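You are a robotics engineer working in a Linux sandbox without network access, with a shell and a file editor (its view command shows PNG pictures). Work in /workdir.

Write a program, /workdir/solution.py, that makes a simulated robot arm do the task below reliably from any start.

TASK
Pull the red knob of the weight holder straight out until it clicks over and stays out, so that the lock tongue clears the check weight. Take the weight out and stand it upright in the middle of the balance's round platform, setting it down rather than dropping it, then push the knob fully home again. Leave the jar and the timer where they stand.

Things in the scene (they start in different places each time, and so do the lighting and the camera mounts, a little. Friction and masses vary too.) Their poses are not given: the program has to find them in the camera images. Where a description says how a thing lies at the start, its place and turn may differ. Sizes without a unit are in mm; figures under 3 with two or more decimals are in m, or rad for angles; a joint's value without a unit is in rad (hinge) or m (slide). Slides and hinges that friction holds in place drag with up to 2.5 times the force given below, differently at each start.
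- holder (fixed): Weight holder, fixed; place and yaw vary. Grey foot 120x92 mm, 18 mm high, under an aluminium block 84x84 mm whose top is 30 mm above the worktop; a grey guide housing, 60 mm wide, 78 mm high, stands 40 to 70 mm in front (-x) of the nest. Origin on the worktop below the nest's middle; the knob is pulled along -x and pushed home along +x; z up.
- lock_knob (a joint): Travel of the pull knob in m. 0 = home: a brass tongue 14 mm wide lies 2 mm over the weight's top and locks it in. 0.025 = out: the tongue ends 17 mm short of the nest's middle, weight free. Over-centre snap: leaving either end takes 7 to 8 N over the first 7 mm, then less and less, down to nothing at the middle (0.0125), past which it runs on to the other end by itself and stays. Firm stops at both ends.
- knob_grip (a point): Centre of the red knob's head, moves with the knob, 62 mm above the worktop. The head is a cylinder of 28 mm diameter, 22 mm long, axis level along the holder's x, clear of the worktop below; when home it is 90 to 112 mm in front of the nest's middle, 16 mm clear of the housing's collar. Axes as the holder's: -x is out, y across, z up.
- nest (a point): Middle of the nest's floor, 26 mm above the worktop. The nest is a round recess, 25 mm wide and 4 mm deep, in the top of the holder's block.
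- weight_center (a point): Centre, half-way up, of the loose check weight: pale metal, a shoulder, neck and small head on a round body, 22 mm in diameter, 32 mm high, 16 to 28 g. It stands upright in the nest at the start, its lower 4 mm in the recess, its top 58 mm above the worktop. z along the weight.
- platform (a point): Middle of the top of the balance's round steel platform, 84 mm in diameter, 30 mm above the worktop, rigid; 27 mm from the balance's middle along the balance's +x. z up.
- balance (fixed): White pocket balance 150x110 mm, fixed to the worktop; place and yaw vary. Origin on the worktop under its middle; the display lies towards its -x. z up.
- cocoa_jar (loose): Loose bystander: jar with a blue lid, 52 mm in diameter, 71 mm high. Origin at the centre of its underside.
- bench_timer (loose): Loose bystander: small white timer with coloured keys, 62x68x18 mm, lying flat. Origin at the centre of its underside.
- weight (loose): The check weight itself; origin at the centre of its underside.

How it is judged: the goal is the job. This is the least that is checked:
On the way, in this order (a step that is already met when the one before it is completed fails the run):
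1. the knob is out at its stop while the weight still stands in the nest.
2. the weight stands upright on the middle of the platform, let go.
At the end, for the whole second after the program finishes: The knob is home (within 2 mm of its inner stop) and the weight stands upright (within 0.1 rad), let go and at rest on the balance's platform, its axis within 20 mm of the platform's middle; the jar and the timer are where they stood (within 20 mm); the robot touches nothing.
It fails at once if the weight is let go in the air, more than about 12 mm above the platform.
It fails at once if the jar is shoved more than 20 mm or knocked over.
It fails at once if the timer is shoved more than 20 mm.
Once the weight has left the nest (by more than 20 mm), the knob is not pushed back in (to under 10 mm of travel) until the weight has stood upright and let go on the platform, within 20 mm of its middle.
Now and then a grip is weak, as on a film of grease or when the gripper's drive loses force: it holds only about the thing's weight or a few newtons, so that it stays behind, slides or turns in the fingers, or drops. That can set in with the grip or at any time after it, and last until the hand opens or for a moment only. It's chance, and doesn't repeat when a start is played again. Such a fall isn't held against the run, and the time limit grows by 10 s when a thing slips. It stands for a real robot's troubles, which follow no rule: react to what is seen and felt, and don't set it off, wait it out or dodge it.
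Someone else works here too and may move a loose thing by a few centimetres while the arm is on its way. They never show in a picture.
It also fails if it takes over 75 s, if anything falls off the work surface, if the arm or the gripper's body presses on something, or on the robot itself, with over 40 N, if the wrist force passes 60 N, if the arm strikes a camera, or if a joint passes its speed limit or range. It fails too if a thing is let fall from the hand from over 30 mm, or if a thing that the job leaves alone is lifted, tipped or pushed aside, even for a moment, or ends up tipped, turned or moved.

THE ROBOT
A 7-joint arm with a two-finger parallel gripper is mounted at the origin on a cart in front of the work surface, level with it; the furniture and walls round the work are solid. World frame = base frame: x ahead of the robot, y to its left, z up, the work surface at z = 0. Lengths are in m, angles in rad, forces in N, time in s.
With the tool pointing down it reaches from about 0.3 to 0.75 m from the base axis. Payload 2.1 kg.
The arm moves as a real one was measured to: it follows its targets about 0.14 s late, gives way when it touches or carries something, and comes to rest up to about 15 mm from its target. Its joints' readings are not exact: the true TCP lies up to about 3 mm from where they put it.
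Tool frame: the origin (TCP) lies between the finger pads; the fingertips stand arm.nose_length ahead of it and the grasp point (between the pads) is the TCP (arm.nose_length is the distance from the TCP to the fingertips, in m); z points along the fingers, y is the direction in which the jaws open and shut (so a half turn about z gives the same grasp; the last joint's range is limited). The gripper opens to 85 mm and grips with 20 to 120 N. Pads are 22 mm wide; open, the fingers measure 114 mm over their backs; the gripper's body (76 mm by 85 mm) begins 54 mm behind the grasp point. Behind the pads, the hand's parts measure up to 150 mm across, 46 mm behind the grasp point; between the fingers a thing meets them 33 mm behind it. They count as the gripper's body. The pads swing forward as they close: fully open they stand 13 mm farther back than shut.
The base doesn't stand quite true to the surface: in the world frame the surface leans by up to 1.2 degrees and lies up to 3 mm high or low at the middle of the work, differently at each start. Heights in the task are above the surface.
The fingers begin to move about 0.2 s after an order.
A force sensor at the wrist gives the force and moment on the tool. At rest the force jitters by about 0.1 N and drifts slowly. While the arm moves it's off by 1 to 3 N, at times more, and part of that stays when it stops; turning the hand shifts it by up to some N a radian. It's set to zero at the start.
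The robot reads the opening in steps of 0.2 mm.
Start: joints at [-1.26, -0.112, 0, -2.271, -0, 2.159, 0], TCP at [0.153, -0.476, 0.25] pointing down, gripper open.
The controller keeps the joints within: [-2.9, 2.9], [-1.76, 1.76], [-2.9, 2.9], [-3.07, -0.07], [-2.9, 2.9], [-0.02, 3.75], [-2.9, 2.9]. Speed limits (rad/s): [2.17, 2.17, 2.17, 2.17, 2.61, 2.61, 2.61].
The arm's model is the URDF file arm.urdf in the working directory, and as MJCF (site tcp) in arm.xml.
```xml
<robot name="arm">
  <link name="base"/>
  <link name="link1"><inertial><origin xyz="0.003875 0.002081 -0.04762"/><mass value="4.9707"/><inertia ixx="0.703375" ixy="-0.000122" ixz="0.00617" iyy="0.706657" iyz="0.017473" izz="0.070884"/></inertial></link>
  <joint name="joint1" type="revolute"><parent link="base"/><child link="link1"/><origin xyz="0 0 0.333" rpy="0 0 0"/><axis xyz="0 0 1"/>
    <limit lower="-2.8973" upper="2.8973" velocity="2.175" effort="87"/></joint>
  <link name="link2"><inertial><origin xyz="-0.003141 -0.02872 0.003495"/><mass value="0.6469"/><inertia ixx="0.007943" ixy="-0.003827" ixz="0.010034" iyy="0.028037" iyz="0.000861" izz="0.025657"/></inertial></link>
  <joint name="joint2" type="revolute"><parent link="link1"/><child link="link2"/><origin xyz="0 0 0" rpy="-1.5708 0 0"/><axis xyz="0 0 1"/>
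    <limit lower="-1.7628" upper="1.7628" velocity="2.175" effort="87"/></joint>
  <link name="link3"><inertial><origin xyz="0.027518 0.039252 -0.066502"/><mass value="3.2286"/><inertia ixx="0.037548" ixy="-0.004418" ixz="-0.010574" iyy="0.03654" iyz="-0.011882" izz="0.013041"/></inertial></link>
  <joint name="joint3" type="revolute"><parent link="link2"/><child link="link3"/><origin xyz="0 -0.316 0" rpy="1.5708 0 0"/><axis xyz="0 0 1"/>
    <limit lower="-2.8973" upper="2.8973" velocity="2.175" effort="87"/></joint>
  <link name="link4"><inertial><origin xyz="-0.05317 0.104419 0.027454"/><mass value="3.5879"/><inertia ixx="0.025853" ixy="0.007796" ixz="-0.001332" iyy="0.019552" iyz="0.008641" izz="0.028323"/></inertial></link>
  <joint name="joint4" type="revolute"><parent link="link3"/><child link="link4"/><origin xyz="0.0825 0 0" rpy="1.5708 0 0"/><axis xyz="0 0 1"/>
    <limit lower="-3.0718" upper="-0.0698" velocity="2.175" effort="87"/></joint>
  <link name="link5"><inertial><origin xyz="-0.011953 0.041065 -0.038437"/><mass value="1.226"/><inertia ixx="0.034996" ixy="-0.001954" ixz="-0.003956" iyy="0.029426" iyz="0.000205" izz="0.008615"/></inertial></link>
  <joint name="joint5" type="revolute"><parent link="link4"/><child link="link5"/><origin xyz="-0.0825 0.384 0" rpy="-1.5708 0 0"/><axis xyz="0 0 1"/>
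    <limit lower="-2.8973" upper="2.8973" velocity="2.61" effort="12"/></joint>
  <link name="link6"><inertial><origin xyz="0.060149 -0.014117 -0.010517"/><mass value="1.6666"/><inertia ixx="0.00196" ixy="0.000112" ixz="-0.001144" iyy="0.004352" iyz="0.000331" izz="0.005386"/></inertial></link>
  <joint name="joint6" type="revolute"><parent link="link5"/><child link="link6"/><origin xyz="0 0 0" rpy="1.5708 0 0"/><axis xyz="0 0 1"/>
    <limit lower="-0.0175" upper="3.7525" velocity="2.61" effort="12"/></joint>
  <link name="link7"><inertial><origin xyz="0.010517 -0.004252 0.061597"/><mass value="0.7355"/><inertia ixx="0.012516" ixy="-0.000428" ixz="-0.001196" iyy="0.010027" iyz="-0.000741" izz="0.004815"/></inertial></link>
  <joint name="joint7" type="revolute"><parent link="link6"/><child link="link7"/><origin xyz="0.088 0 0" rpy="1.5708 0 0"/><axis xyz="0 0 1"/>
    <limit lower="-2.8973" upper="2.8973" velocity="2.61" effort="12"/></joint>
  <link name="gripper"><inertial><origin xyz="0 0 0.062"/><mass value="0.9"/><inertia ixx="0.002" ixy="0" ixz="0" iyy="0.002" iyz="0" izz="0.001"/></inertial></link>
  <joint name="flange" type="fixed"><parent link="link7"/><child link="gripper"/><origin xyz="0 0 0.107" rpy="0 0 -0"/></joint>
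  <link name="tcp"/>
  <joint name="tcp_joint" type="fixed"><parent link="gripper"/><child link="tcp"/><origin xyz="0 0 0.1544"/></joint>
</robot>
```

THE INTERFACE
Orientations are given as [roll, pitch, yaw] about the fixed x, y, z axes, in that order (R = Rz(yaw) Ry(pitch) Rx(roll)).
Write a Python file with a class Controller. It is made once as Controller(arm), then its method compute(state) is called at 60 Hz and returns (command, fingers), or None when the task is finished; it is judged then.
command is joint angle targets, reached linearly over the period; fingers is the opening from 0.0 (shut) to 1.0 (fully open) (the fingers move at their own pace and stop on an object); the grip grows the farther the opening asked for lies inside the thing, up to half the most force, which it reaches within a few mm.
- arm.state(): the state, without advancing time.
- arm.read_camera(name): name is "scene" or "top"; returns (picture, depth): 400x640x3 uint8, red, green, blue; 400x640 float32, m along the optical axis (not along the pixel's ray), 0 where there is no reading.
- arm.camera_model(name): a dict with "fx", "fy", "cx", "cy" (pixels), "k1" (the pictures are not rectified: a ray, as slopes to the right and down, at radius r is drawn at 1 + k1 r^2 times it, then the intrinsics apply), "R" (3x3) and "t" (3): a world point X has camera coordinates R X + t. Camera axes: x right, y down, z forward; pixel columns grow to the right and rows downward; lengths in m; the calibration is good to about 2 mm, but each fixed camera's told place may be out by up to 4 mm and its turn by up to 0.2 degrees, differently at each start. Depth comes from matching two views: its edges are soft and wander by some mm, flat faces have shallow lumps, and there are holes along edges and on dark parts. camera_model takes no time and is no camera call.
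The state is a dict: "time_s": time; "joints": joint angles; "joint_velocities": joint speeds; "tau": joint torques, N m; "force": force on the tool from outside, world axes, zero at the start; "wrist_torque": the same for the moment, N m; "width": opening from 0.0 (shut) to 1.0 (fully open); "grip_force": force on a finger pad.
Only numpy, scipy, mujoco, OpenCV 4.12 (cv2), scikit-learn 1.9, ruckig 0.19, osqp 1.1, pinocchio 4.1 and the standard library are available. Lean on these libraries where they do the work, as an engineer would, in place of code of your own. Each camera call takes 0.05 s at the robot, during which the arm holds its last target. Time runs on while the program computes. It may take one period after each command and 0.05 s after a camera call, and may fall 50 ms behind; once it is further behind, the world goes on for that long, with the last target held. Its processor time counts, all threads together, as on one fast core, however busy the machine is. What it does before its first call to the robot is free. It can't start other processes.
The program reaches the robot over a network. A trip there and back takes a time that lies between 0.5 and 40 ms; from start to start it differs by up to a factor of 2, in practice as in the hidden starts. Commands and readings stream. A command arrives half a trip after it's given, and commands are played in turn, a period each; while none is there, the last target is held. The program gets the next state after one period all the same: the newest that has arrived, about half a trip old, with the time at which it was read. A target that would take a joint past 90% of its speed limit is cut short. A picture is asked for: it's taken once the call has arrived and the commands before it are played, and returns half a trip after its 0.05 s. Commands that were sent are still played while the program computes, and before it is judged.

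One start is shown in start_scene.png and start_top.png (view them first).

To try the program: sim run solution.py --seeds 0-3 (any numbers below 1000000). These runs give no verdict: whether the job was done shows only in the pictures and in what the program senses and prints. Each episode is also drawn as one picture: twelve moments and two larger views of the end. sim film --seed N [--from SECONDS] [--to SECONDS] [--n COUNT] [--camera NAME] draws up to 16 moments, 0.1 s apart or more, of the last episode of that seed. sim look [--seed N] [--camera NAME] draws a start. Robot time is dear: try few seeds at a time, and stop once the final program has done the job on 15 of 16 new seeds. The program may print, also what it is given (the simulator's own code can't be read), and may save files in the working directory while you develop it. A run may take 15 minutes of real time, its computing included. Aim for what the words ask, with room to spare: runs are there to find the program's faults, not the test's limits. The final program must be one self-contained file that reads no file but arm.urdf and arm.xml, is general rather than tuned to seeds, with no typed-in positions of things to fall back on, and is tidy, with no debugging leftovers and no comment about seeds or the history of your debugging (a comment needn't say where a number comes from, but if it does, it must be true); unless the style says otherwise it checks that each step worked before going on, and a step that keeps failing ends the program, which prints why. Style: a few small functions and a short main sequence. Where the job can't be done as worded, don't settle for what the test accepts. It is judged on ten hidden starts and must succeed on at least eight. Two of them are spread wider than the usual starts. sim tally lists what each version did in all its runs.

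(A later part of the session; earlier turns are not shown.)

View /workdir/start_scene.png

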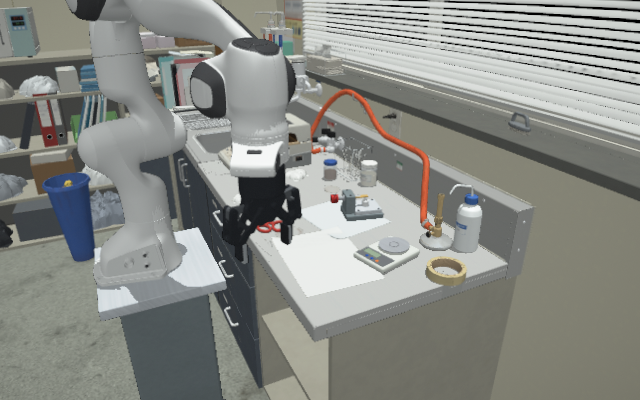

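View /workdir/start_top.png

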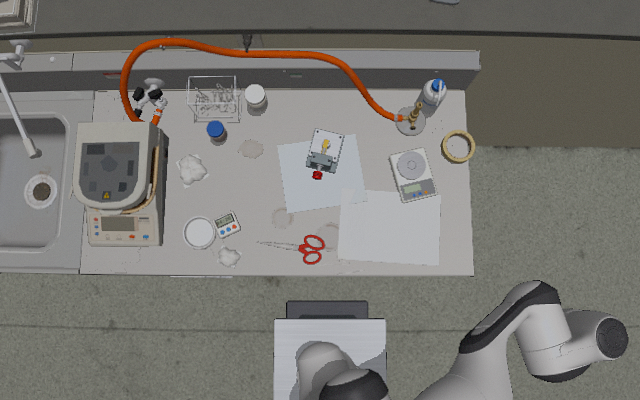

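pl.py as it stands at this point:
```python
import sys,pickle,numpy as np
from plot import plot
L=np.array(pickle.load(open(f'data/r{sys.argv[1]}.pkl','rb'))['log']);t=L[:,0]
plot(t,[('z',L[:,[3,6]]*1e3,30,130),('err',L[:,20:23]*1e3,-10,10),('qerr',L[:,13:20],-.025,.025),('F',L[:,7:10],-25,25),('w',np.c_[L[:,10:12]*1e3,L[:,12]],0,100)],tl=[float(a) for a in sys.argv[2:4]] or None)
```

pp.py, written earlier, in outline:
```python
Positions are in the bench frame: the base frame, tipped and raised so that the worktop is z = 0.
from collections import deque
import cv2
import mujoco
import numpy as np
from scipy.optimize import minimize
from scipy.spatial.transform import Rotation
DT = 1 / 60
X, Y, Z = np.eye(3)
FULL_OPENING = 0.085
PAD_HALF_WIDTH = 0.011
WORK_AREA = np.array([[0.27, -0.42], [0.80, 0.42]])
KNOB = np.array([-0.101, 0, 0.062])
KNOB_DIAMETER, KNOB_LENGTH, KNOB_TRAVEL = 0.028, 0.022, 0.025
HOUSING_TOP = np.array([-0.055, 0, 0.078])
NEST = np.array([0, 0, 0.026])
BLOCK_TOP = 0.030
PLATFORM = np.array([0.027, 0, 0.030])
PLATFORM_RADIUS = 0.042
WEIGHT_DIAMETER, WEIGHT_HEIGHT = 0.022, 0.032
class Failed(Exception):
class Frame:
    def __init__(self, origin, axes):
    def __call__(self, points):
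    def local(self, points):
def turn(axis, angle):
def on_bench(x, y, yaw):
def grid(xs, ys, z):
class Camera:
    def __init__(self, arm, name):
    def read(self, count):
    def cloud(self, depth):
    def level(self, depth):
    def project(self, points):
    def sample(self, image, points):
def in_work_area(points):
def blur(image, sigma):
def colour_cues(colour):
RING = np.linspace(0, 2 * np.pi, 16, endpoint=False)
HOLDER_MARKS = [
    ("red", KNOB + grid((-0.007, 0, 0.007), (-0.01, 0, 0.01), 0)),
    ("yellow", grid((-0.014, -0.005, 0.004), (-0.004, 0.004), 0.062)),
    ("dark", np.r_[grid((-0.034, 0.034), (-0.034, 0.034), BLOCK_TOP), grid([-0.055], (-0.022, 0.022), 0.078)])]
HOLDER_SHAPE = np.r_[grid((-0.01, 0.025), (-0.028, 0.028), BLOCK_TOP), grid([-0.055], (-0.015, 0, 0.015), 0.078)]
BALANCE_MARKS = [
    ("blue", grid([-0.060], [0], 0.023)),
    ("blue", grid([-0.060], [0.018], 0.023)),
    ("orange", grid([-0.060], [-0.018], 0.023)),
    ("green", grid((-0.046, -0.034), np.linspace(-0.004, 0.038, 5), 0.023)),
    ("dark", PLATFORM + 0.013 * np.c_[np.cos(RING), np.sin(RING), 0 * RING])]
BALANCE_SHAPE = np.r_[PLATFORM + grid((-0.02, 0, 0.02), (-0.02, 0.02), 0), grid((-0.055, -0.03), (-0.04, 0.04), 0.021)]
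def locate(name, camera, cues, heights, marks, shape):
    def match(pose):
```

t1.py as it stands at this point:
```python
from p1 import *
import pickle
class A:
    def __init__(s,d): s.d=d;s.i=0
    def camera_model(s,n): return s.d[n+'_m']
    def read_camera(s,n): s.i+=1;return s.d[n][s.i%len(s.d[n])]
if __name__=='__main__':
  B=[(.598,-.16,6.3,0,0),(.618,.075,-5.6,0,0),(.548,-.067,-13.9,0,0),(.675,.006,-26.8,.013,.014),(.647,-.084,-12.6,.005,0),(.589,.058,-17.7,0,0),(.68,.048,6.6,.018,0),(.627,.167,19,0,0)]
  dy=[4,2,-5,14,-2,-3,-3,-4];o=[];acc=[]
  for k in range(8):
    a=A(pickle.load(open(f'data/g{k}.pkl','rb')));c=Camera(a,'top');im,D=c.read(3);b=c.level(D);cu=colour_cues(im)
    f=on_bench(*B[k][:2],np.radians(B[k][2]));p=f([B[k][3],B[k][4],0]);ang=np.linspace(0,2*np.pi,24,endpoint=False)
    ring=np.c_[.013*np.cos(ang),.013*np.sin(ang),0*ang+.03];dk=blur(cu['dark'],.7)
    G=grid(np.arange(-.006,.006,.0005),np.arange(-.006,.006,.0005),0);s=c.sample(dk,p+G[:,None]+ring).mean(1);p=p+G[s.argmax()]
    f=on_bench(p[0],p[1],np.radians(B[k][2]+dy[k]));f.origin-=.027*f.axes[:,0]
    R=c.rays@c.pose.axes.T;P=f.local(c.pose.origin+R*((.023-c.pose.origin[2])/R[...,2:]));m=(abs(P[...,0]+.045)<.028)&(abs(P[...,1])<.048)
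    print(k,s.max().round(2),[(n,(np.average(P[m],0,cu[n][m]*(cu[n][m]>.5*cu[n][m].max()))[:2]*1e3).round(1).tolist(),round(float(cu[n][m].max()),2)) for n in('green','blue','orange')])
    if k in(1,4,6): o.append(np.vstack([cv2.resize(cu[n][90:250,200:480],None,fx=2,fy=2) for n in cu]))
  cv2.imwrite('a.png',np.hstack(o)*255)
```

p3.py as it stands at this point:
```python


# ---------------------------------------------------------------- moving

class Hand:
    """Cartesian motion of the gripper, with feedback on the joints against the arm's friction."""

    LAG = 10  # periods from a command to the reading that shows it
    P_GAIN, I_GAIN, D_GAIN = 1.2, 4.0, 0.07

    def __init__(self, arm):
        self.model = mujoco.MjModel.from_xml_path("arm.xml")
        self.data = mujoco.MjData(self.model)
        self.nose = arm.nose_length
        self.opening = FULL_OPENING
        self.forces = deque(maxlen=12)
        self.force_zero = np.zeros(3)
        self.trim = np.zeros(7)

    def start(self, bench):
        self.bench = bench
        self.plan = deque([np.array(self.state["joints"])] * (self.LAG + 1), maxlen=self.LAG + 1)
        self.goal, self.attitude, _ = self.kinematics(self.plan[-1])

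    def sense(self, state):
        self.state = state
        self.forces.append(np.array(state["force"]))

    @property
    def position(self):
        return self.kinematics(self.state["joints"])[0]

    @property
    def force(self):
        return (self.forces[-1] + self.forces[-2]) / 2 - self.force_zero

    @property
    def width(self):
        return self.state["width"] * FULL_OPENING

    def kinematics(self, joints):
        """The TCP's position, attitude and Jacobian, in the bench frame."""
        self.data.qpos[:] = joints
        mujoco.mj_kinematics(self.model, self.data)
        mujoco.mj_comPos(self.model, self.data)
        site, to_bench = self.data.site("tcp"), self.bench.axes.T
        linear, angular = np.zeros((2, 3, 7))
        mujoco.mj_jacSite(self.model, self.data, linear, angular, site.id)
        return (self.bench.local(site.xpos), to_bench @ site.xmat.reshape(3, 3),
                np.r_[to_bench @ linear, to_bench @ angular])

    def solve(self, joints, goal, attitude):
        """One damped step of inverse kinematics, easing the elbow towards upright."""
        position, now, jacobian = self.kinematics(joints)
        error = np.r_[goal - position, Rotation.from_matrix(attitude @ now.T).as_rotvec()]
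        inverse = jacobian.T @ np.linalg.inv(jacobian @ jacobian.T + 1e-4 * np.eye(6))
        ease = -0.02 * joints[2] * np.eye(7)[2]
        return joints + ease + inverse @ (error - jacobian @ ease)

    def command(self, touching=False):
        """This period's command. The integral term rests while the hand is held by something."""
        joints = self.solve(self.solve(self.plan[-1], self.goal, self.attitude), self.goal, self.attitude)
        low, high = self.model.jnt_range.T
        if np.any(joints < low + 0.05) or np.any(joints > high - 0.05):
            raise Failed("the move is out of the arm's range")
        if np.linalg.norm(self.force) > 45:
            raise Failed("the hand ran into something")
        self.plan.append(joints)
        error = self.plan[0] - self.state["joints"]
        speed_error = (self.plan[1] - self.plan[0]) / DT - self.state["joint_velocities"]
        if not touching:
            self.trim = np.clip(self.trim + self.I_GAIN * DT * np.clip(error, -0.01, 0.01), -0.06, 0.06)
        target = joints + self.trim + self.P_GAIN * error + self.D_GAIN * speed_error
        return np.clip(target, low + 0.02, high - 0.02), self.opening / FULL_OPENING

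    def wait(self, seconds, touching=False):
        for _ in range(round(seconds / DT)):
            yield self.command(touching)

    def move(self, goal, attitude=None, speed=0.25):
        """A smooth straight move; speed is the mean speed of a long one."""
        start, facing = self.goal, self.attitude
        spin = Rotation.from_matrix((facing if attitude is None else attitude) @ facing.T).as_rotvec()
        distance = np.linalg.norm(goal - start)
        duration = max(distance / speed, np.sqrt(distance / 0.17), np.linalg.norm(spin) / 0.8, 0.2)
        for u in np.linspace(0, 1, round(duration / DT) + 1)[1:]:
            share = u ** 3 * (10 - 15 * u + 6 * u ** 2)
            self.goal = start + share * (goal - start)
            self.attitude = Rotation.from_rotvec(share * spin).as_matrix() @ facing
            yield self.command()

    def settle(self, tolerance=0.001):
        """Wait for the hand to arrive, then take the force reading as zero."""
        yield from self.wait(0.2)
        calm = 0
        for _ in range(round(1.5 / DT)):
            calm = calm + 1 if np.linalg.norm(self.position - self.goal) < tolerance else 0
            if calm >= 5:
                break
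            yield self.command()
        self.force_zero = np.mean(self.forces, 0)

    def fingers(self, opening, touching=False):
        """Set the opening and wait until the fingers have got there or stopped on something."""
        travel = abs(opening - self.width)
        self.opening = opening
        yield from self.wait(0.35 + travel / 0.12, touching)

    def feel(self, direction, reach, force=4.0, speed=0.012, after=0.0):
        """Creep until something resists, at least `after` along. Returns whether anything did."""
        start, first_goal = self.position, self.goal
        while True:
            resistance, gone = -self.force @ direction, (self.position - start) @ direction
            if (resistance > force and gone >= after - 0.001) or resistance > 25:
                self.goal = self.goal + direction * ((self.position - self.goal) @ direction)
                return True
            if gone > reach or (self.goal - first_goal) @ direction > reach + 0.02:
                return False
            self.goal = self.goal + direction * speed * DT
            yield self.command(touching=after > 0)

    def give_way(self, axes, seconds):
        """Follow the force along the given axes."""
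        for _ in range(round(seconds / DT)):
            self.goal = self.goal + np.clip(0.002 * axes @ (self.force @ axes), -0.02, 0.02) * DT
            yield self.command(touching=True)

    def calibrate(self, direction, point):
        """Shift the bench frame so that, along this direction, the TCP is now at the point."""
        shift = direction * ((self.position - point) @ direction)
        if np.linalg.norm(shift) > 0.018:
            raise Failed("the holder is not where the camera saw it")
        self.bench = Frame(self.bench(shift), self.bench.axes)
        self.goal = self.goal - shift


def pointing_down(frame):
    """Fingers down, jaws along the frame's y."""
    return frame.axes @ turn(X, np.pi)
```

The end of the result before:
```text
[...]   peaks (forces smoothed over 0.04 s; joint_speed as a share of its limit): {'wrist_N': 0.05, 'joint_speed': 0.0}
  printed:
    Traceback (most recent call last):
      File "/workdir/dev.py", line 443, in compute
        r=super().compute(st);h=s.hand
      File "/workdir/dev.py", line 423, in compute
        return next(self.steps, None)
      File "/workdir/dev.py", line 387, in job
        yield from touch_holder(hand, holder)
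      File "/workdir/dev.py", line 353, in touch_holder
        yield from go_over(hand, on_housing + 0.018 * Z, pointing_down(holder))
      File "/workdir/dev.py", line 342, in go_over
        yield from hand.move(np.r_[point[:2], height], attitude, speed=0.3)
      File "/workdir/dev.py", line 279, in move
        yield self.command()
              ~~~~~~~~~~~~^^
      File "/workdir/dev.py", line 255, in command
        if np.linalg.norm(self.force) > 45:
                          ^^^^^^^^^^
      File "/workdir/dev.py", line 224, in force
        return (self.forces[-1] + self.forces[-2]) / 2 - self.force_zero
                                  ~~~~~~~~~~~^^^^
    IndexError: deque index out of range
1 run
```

```bash
cd /workdir; sed -i 's/self.forces = deque(maxlen=12)/self.forces = deque([np.zeros(3)], maxlen=12)/' p3.py; cat p1.py p2.py p3.py p5.py devtail.py > dev.py; sim run dev.py --seeds 1; python3 pl.py $(ls -t data | head -1 | tr -dc 0-9)
```

View /workdir/a.png

```text
seed 1: ran (37.37 s, 0.1 s of it while the program computed)
  peaks (forces smoothed over 0.04 s; joint_speed as a share of its limit): {'wrist_N': 19.87, 'joint_speed': 0.37}
  printed:
    knob 0.02624350117096019 [ 0.42991653 -0.95961138  0.20788958] 62.33010649681091 [-0.10070263 -0.0082075   0.06602499]
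    pulled True 0.02624350117096019 [ 7.45740427 10.50843264  4.1072938 ] [-1.26501164e-01  6.48125551e-05  6.57622300e-02]
    shift [ 3.8171438  -7.28322416 -2.39304482]
    weight 0.018798536299765807 [ 0.01554485 -0.0539585  -0.3232665 ] 59.27039592177607 [ 0.00050036 -0.00098411  0.05089353]
    set True 0.018798536299765807 [-0.76876303 -0.2861091   3.43180856] [2.74404215e-02 2.49377023e-05 5.40380619e-02]
    pushed True [-3.97846527 -3.60752383 -0.13020155] [1.12005976e-06 2.92761777e-03 2.77852578e-03]
    log 42860
seed 1 drawn, picture: /workdir/pics/film_11_1.png
1 run
```

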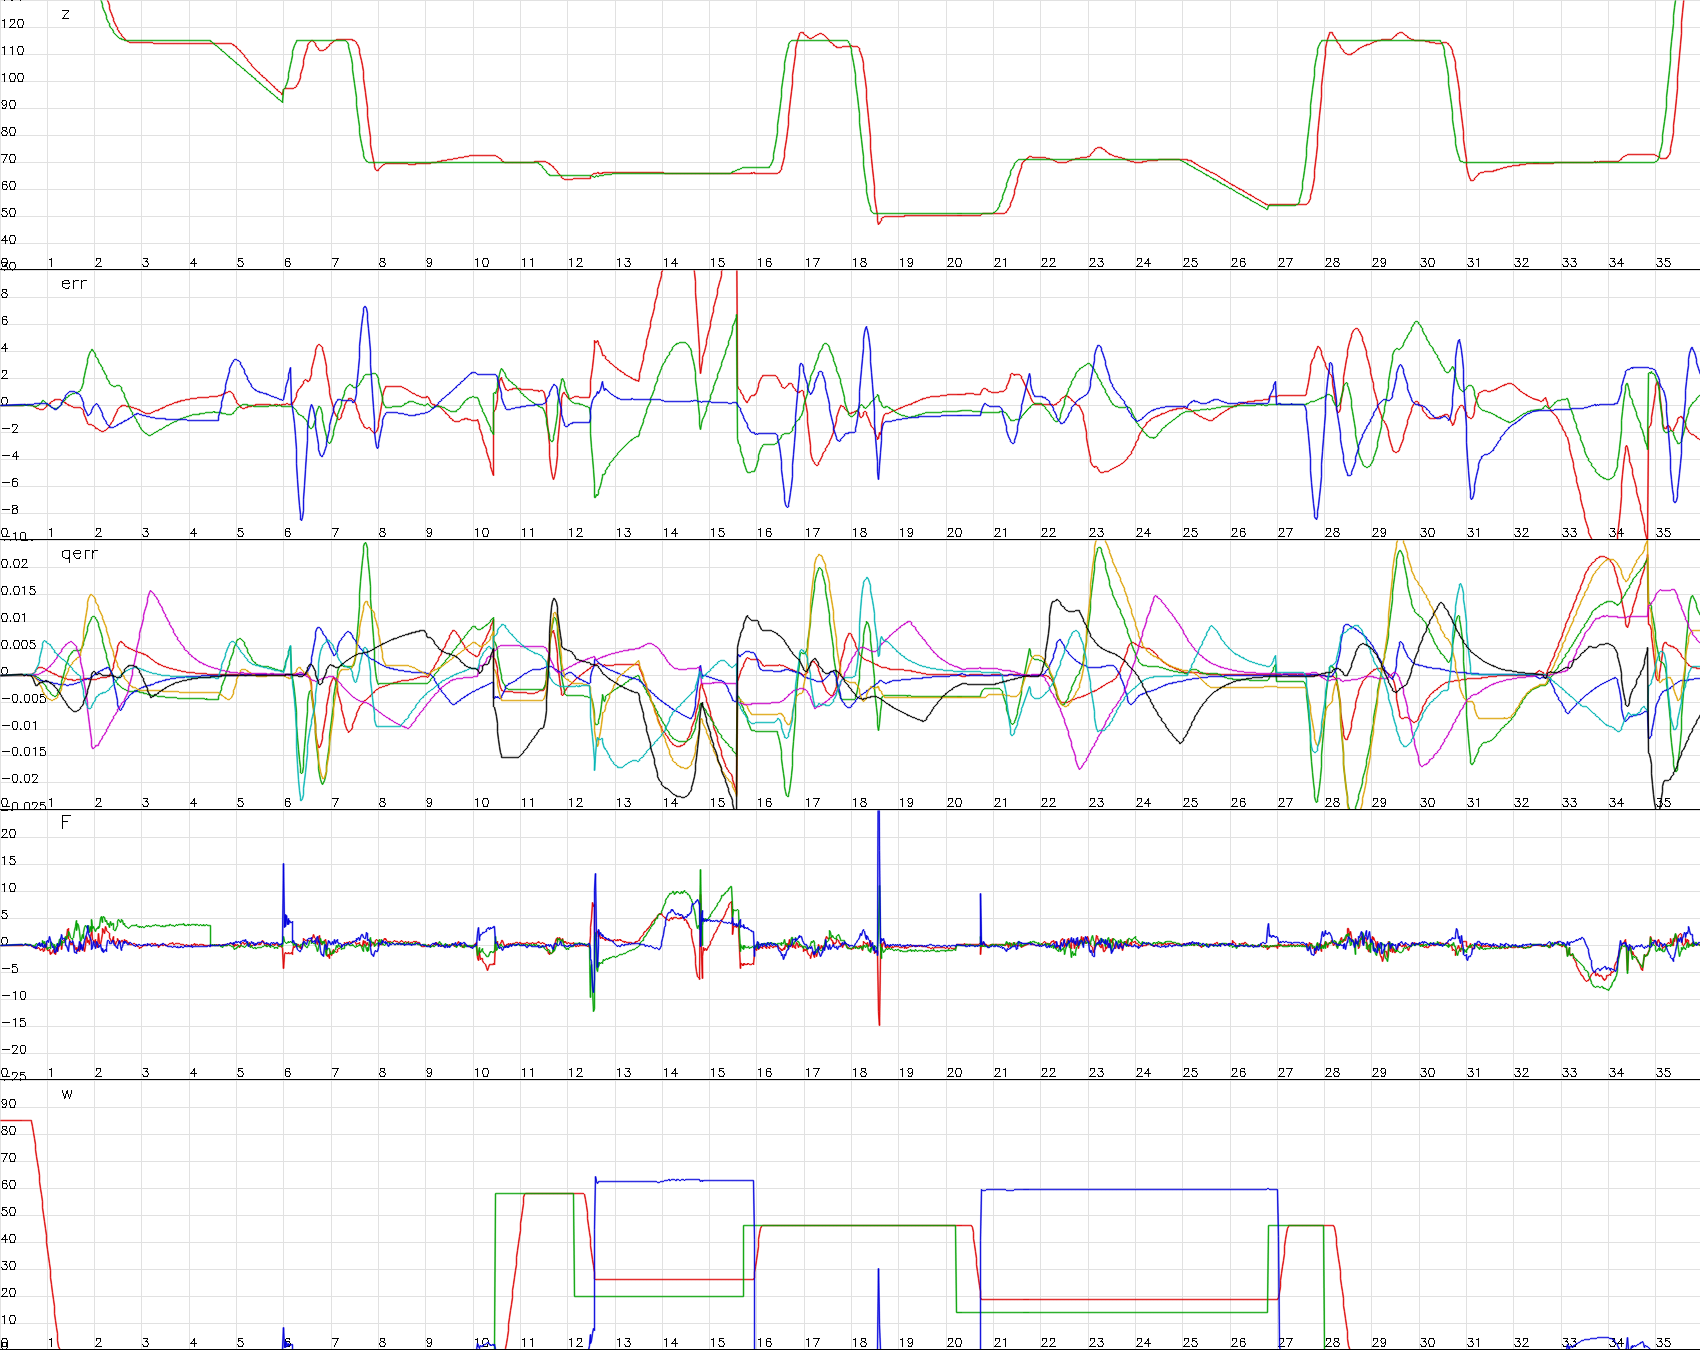

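```bash
cd /workdir; cat > sn.py <<'E'
import sys,pickle,numpy as np,cv2
d=pickle.load(open(f'data/r{sys.argv[1]}.pkl','rb'))
o=[np.hstack([cv2.resize(s['top'][0][0][70:270,220:500,::-1],None,fx=2.5,fy=2.5,interpolation=cv2.INTER_CUBIC),cv2.resize(s['scene'][0][0][175:300,280:480,::-1],None,fx=4,fy=4,interpolation=cv2.INTER_CUBIC)]) for s in d['snap'].values()]
cv2.imwrite('b.png',np.vstack(o))
E
python3 sn.py 42860
```

View /workdir/b.png

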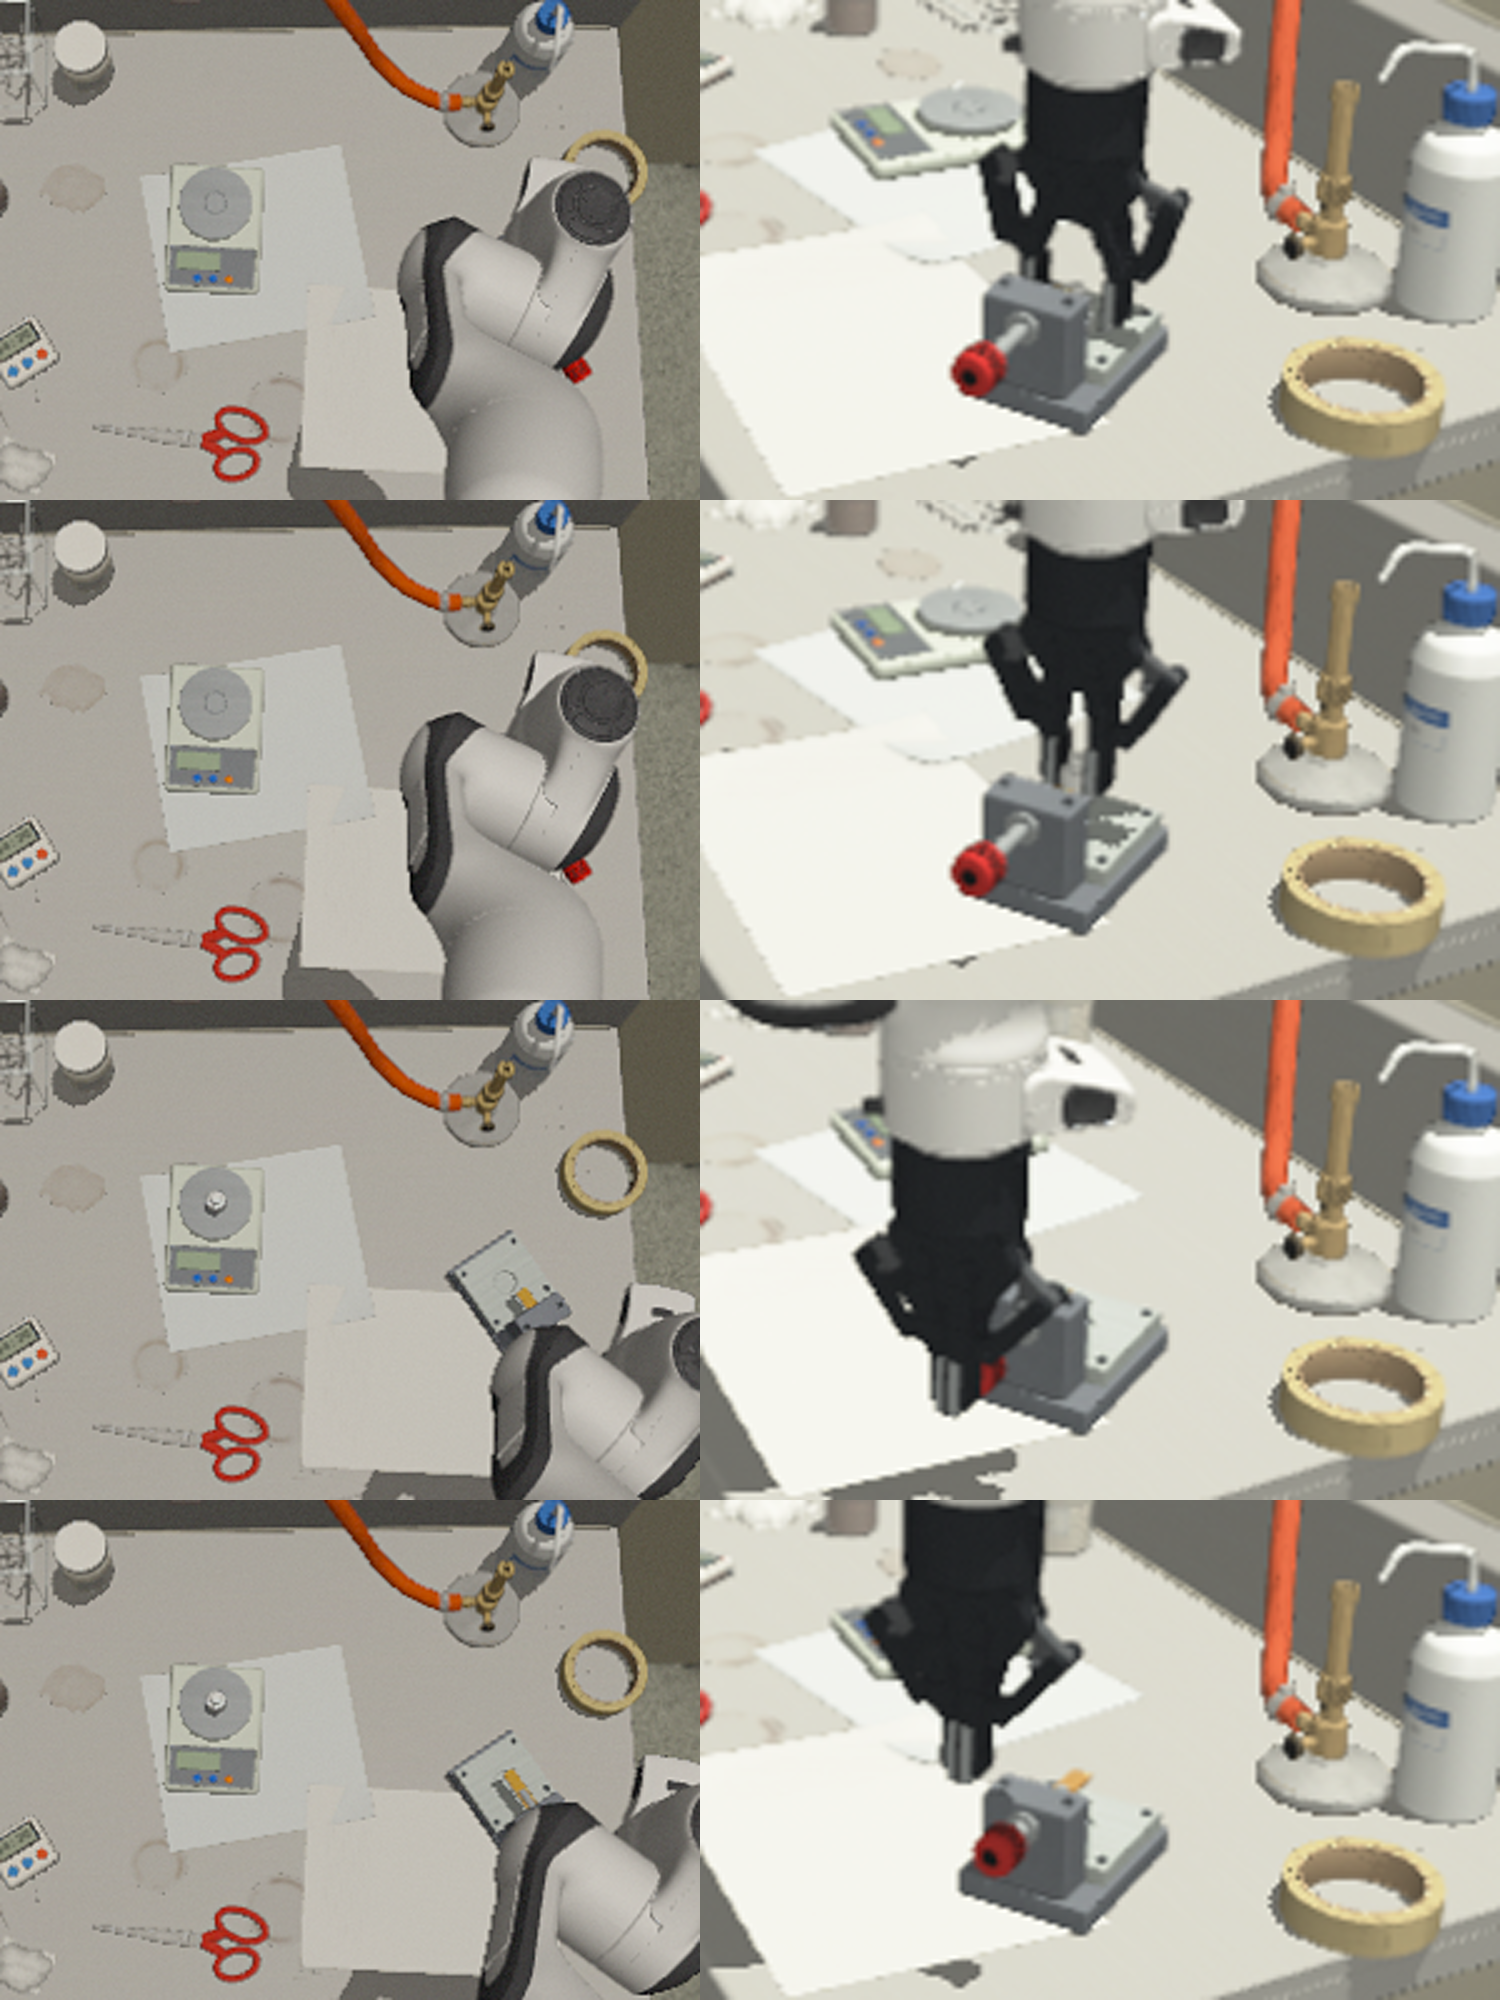

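```bash
cd /workdir; python3 - <<'E'
s=open('p3.py').read()
s=s.replace('''        self.trim = np.zeros(7)

    def start(self, bench):
        self.bench = bench
        self.plan = deque([np.array(self.state["joints"])] * (self.LAG + 1), maxlen=self.LAG + 1)
        self.goal, self.attitude, _ = self.kinematics(self.plan[-1])
''','''        self.trim = np.zeros(7)
        self.sense(arm.state())
        self.plan = deque([np.array(self.state["joints"])] * (self.LAG + 1), maxlen=self.LAG + 1)
        self.refer_to(Frame(np.zeros(3), np.eye(3)))

    def refer_to(self, bench):
        """Work in this frame from now on, without moving."""
        self.bench = bench
        self.goal, self.attitude, _ = self.kinematics(self.plan[-1])
''')
s=s.replace("np.sqrt(distance / 0.17)","np.sqrt(distance / 0.10)").replace('''        self.bench = Frame(self.bench(shift), self.bench.axes)
        self.goal = self.goal - shift''','''        self.bench = Frame(self.bench(shift), self.bench.axes)
        self.goal = self.goal - shift''')
open('p3.py','w').write(s)
s=open('p5.py').read()
a=s.index('def job');b=s.index('class Controller')
s=s[:a]+'''def look(hand,cams):
    if hand.goal[2] < .11: yield from hand.move(np.r_[hand.goal[:2], TRAVEL_HEIGHT])
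    yield from hand.move(np.array([.22,-.2,.3]), turn(Z,-.5)@turn(X,np.pi), speed=.35)
    yield from hand.wait(.4)
    return [c.read(8) for c in cams]

def job(arm, hand):
    top = Camera(arm, "top");cams=[top,Camera(arm,'scene')]
    (colour, depth),_ = yield from look(hand,cams)
    hand.refer_to(top.level(depth))
    cues, heights = colour_cues(colour), np.nan_to_num(top.cloud(depth)[..., 2]).astype(np.float32)
    holder = locate("holder", top, cues, heights, HOLDER_MARKS, HOLDER_SHAPE)
    balance = locate("balance", top, cues, heights, BALANCE_MARKS, BALANCE_SHAPE)
    b0=hand.bench.origin.copy()
    yield from touch_holder(hand, holder)
    yield from pull_knob(hand, holder)
    print('shift',(hand.bench.origin-b0)*1e3)
    grip = holder((BLOCK_TOP + 0.002 + hand.nose) * Z)
    yield from go_over(hand, grip+.006*Z, pointing_down(holder))
    yield from hand.move(grip,speed=.01)
    yield from hand.settle()
    yield from hand.fingers(0, touching=True)
    print('weight', hand.width, hand.force, hand.state['grip_force'], holder.local(hand.position))
    yield from hand.move(grip + 0.02 * Z, speed=0.03)
    mode=int(open('mode').read())
    spot=balance(PLATFORM) if mode==0 else (balance(PLATFORM)+holder.origin)/2*[1,1,0]
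    if mode>=2:
        for i,c in enumerate(hand.move(np.r_[balance(PLATFORM)[:2], grip[2] + 0.02],speed=.12)):
            if np.linalg.norm(hand.position[:2]-holder.origin[:2])>.075: hand.opening=.03
            yield c
        yield from look(hand,cams);return
    yield from hand.move(np.r_[spot[:2], grip[2] + 0.02],speed=.15)
    yield from hand.settle()
    r = yield from hand.feel(-Z, 0.06, force=3, speed=0.015)
    print('set', r, hand.width, hand.force, hand.position-spot)
    yield from hand.fingers(0.046, touching=True)
    yield from look(hand,cams)
    hand.opening=0
    yield from go_over(hand,spot+[-.035,0,.024+.019],turn(X,np.pi))
    yield from hand.move(spot+[0.005,0,.024+.019],speed=.04)
    yield from look(hand,cams)
    yield from hand.wait(2)
    [c.read(8) for c in cams]


'''+s[b:]
open('p5.py','w').write(s)
E
cat p1.py p2.py p3.py p5.py devtail.py > dev.py; echo 0 >mode; sim run dev.py --seeds 6;  echo 1 >mode; sim run dev.py --seeds 0;  echo 2 >mode; sim run dev.py --seeds 4
```

```text
seed 6: ran (50.18 s, 0.18 s of it while the program computed)
  peaks (forces smoothed over 0.04 s; joint_speed as a share of its limit): {'wrist_N': 13.29, 'joint_speed': 0.57}
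  printed:
    knob 0.02624350117096019 [ 0.11231651  0.67334342 -0.38583662] 60.835840702056885 [-0.10137296  0.00081336  0.06528071]
    pulled True 0.02624350117096019 [12.05517246 -2.72620023 -4.05233319] [-0.12719615  0.00028987  0.06495706]
    shift [ 1.43562806  0.42757257 -6.77489931]
    weight 0.018798536299765807 [-0.06102351 -0.12056689  0.14381023] 59.440931249409914 [3.68305437e-04 2.01411739e-05 5.13092229e-02]
    set True 0.018798536299765807 [-1.1512672   0.34139595  3.49121334] [-0.00081427 -0.00010196  0.02573814]
    log 20418
seed 6 drawn, picture: /workdir/pics/film_12_6.png
1 run
seed 0: ran (50.83 s, 0.16 s of it while the program computed)
  peaks (forces smoothed over 0.04 s; joint_speed as a share of its limit): {'wrist_N': 12.95, 'joint_speed': 0.58}
  printed:
    knob 0.02624350117096019 [ 0.29246348  0.9675076  -0.81424947] 62.77820348739624 [-0.10149074  0.00055487  0.06569487]
    pulled True 0.02624350117096019 [12.04252363  2.81011314 -1.63839905] [-1.27375335e-01  8.16451497e-06  6.52493811e-02]
    shift [-1.69398105  0.18393137  2.23615276]
    weight 0.018798536299765807 [ 0.09814563 -0.10027658  0.71560497] 59.38743133563548 [ 3.24422227e-04 -3.72962907e-05  5.12646940e-02]
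    set True 0.018798536299765807 [-1.16009061  0.11495417  4.36221582] [7.29933455e-05 7.13040956e-05 2.52253410e-02]
    log 51109
seed 0 drawn, picture: /workdir/pics/film_13_0.png
1 run
seed 4: ran (33.69 s, 0.16 s of it while the program computed)
  peaks (forces smoothed over 0.04 s; joint_speed as a share of its limit): {'wrist_N': 13.27, 'joint_speed': 0.57}
  printed:
    knob 0.02624350117096019 [-0.98004528 -0.39590658  1.02857711] 61.753578186035156 [-0.10106955 -0.0012853   0.06583314]
    pulled True 0.02624350117096019 [11.9573852   2.10782871 -4.88472553] [-0.12682256 -0.00027835  0.06547328]
    shift [ 5.421093   -1.14318335  5.09523114]
    weight 0.018798536299765807 [0.08708344 0.02898819 0.39126091] 59.26370850065723 [2.95178635e-04 2.14119196e-05 5.12646518e-02]
    log 46774
seed 4 drawn, picture: /workdir/pics/film_14_4.png
1 run
```

```bash
cd /workdir; cat > v4.py <<'E'
import sys,pickle,numpy as np,cv2
from pp import *
from t1 import A
rows=[]
for k in sys.argv[1:]:
    d=pickle.load(open(f'data/r{k}.pkl','rb'));R=d['reads'];cams=[Camera(A(d),n) for n in('top','scene')]
    if len(rows)==0: cv2.imwrite('b.png',np.vstack([R[0][2],R[1][2]])[...,::-1].astype(np.uint8))
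    for i in range(2,min(len(R),6),2):
        dd=blur(np.nan_to_num(R[0][3]-R[i][3]),2);P=cams[0].cloud(R[i][3]);dd[~(in_work_area(P)&(P[...,2]<.07)&(P[...,0]>.47))]=0
        dd*=blur(np.abs(R[i][2].astype(np.float32)-R[0][2]).max(-1),2)>4
        v,u=np.unravel_index(dd.argmax(),dd.shape);p=P[v,u];print(k,i,p,dd.max());row=[]
        for c in (0,1):
            u,v=cams[c].project(p).round().astype(int);sl=np.s_[v-16:v+16,u-16:u+16]
            a,b=R[c][2].astype(np.float32)[sl],R[i+c][2].astype(np.float32)[sl];e=(R[c][3]-R[i+c][3])[sl]
            e2=cv2.applyColorMap(np.clip(np.nan_to_num(e)/(.04,.08)[c]*200+40,0,255).astype(np.uint8),cv2.COLORMAP_TURBO);e2[np.isnan(e)]=0
            row+=[b[...,::-1],np.clip(128+3*(b-a),0,255)[...,::-1],e2]
        rows.append(cv2.resize(np.hstack(row).astype(np.uint8),None,fx=9,fy=9,interpolation=cv2.INTER_NEAREST))
cv2.imwrite('a.png',np.vstack(rows))
E
python3 v4.py 20418 51109 46774
```

View /workdir/a.png

View /workdir/b.png

```text
20418 2 [0.69500318 0.04821257 0.05757606] 0.013717843
20418 4 [0.71875265 0.04877683 0.05850535] 0.01357446
51109 2 [0.58540233 0.0366778  0.01938282] 0.0153266825
51109 4 [0.60796567 0.03673461 0.02410916] 0.01583398
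46774 2 [0.48060307 0.12622282 0.0655464 ] 0.052673824
```

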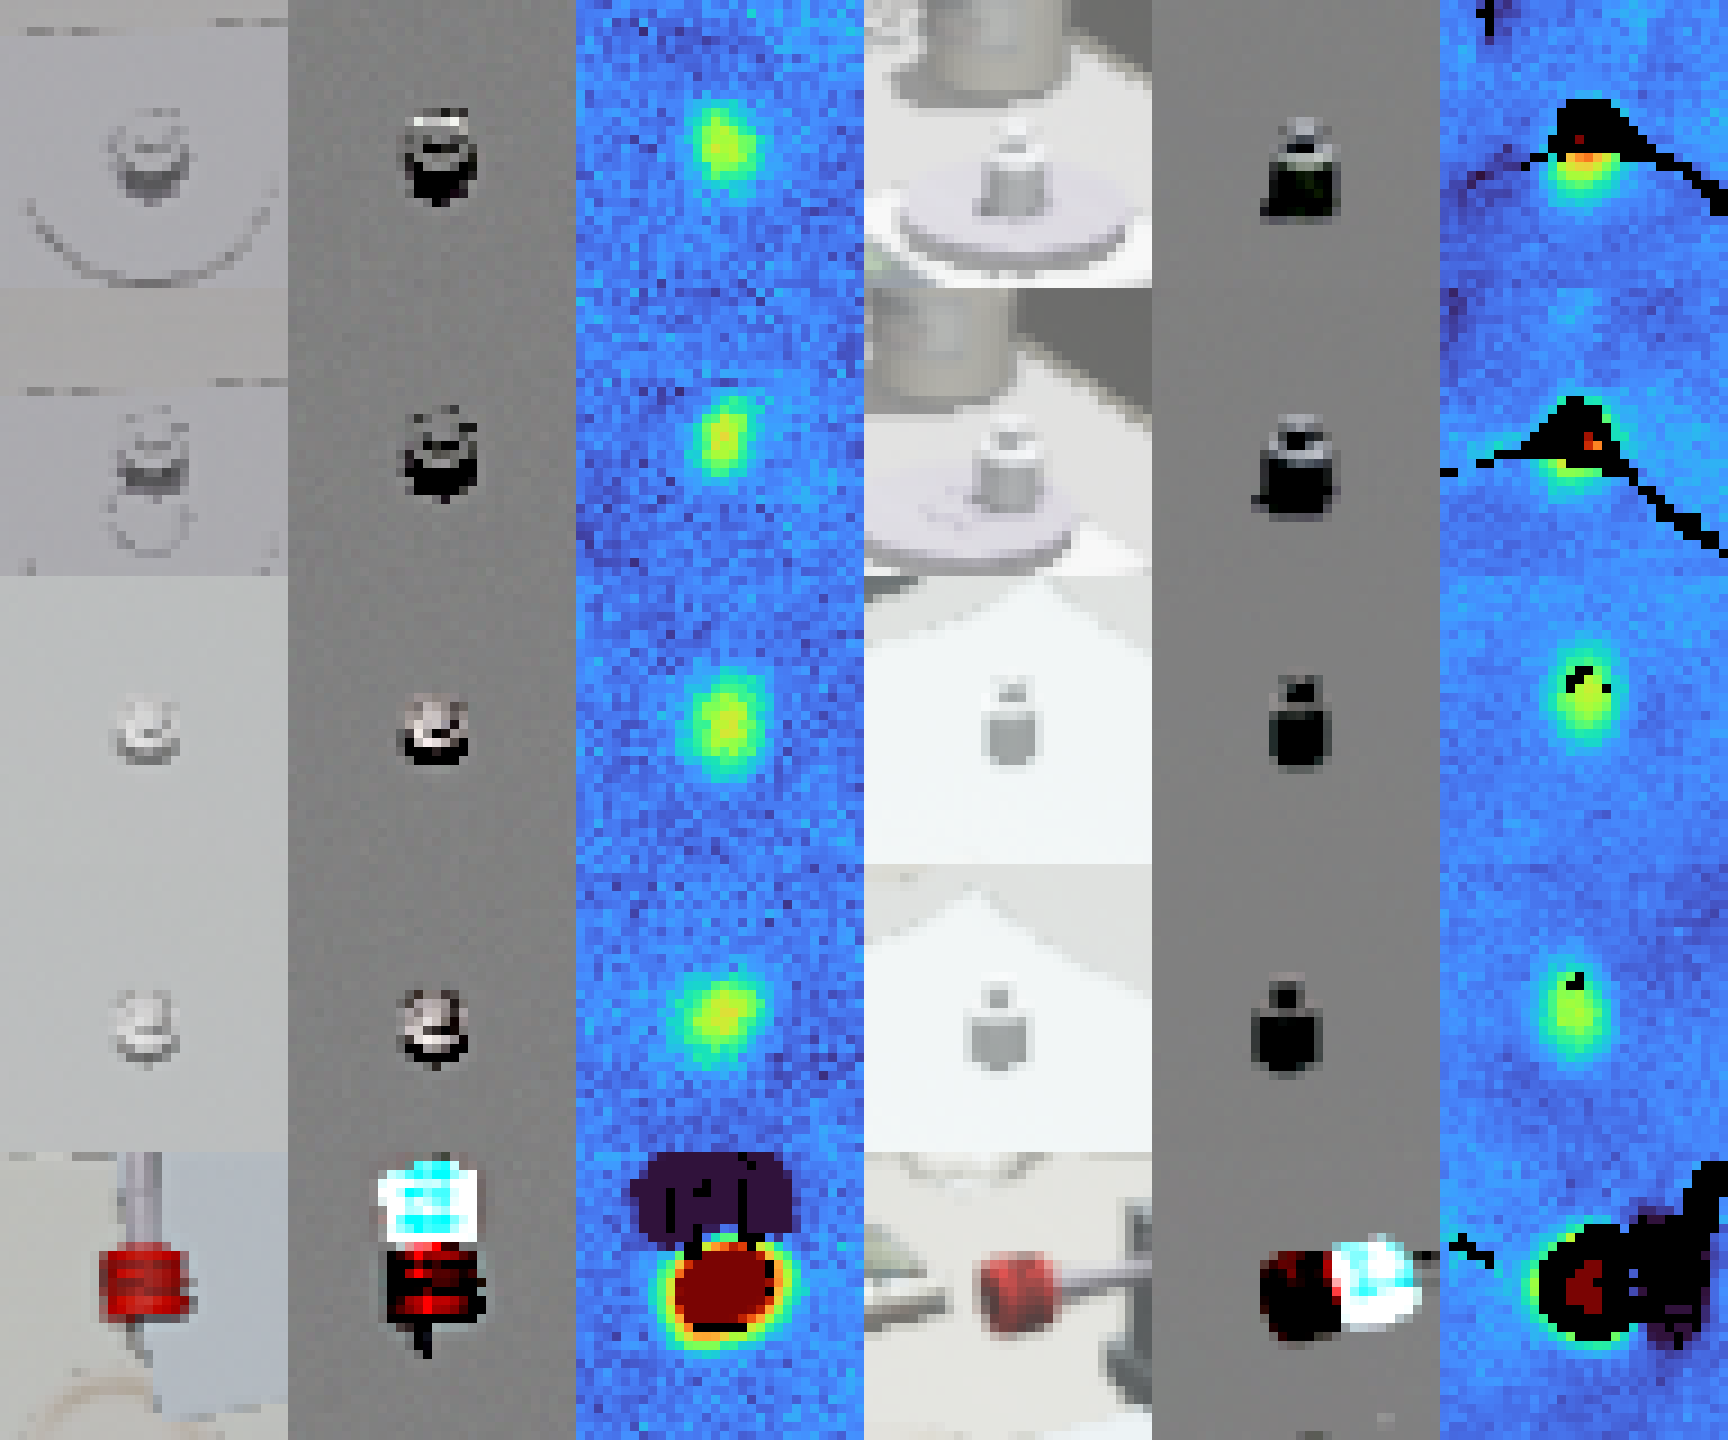

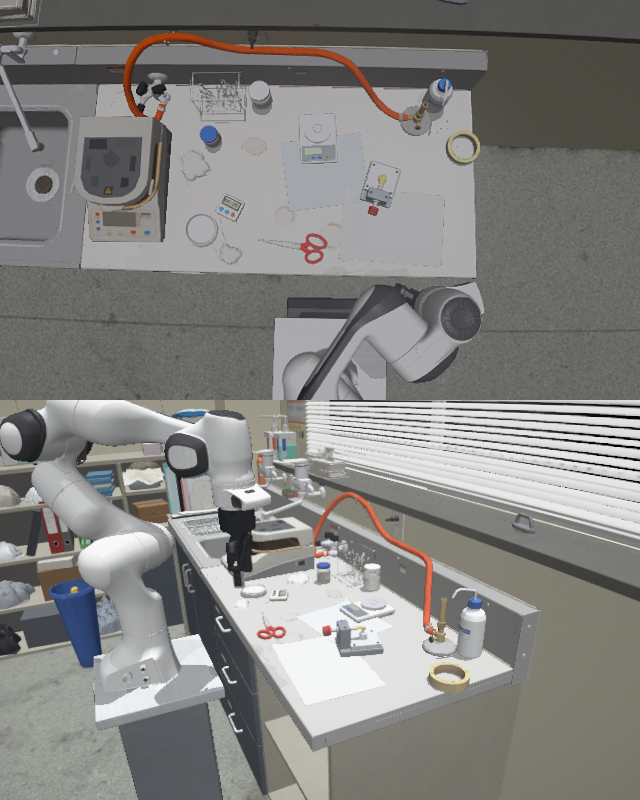

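```bash
cd /workdir; python3 - <<'E'
s=open('p5.py').read()
a=s.index("    yield from hand.move(np.r_[spot[:2], grip[2] + 0.02],speed=.15)");b=s.index('class Controller')
s=s[:a]+'''    yaw=float(open('yaw').read())
    yield from hand.move(np.r_[spot[:2], grip[2] + 0.02],speed=.15)
    yield from hand.move(hand.goal,turn(Z,yaw)@turn(Y,-1.05)@turn(X,np.pi))
    yield from hand.settle()
    r = yield from hand.feel(-Z, 0.06, force=3, speed=0.015)
    print('set', r, hand.width, hand.force, hand.position-spot, hand.attitude[:,2],hand.plan[-1])
    snap('tilt')
    yield from hand.fingers(0.046, touching=True)
    yield from hand.wait(.3)
    yield from look(hand,cams)
    yield from hand.wait(1)
    [c.read(8) for c in cams]


'''+s[b:]
open('p5.py','w').write(s)
E
cat p1.py p2.py p3.py p5.py devtail.py > dev.py; echo 0 >mode; echo 0.6 > yaw; sim run dev.py --seeds 2;  echo 1 >mode; echo -0.3 >yaw; sim run dev.py --seeds 5
python3 - <<'E'
import pickle,numpy as np,cv2
R=pickle.load(open('data/r46774.pkl','rb'))['reads']
o=[cv2.resize(np.hstack([x[sl] for x in (R[2+c][2],np.clip(128+3*(R[2+c][2]-R[c][2]),0,255))])[...,::-1].astype(np.uint8),None,fx=4,fy=4,interpolation=0) for c,sl in((0,np.s_[110:240,230:420]),(1,np.s_[160:260,270:460]))]
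cv2.imwrite('b.png',np.vstack(o))
E
```

View /workdir/b.png

```text
seed 2: ran (41.83 s, 0.17 s of it while the program computed)
  peaks (forces smoothed over 0.04 s; joint_speed as a share of its limit): {'wrist_N': 18.85, 'joint_speed': 0.95}
  printed:
    knob 0.02624350117096019 [-1.02478426 -0.20865657  0.43458745] 60.4510223865509 [-0.10152967 -0.00075018  0.06603262]
    pulled True 0.02624350117096019 [11.81805545 -3.14903081 -3.56718814] [-0.12726505 -0.00023512  0.06581875]
    shift [-0.98883971 -0.52973747 -4.4374646 ]
    weight 0.02084590163934426 [-0.00108976  0.19141546  0.33573232] 6.784670573017593 [5.39133031e-05 3.56625736e-04 5.10902064e-02]
    set True 0.018798536299765807 [-1.01332221 -0.34163152  3.19209301] [ 1.12279088e-05 -1.15876750e-03  1.90889352e-02] [ 0.71591528  0.489784   -0.49757105] [-1.63725503  1.28917879  0.9256119  -2.45221207 -0.81189175  3.36129676
     -0.96425679]
    log 55605
seed 2 drawn, picture: /workdir/pics/film_15_2.png
1 run
seed 5: ran (29.72 s, 0.17 s of it while the program computed)
  peaks (forces smoothed over 0.04 s; joint_speed as a share of its limit): {'wrist_N': 13.28, 'joint_speed': 0.87}
  printed:
    knob 0.026057377049180326 [-0.54602862 -1.48534844 -1.03124991] 65.47997832298279 [-0.10163433 -0.002802    0.06644539]
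    pulled True 0.026057377049180326 [12.32371285  3.08844494 -1.37361028] [-0.12740139  0.00019086  0.06606818]
    shift [ 3.80759    -2.88554548 -4.42604601]
    weight 0.018798536299765807 [-0.10567348  0.15058541  0.89340558] 58.9072838856373 [ 2.89928810e-04 -6.88994620e-05  5.12980258e-02]
    Stopped: the move is out of the arm's range.
    log 47146
seed 5 drawn, picture: /workdir/pics/film_16_5.png
1 run
```

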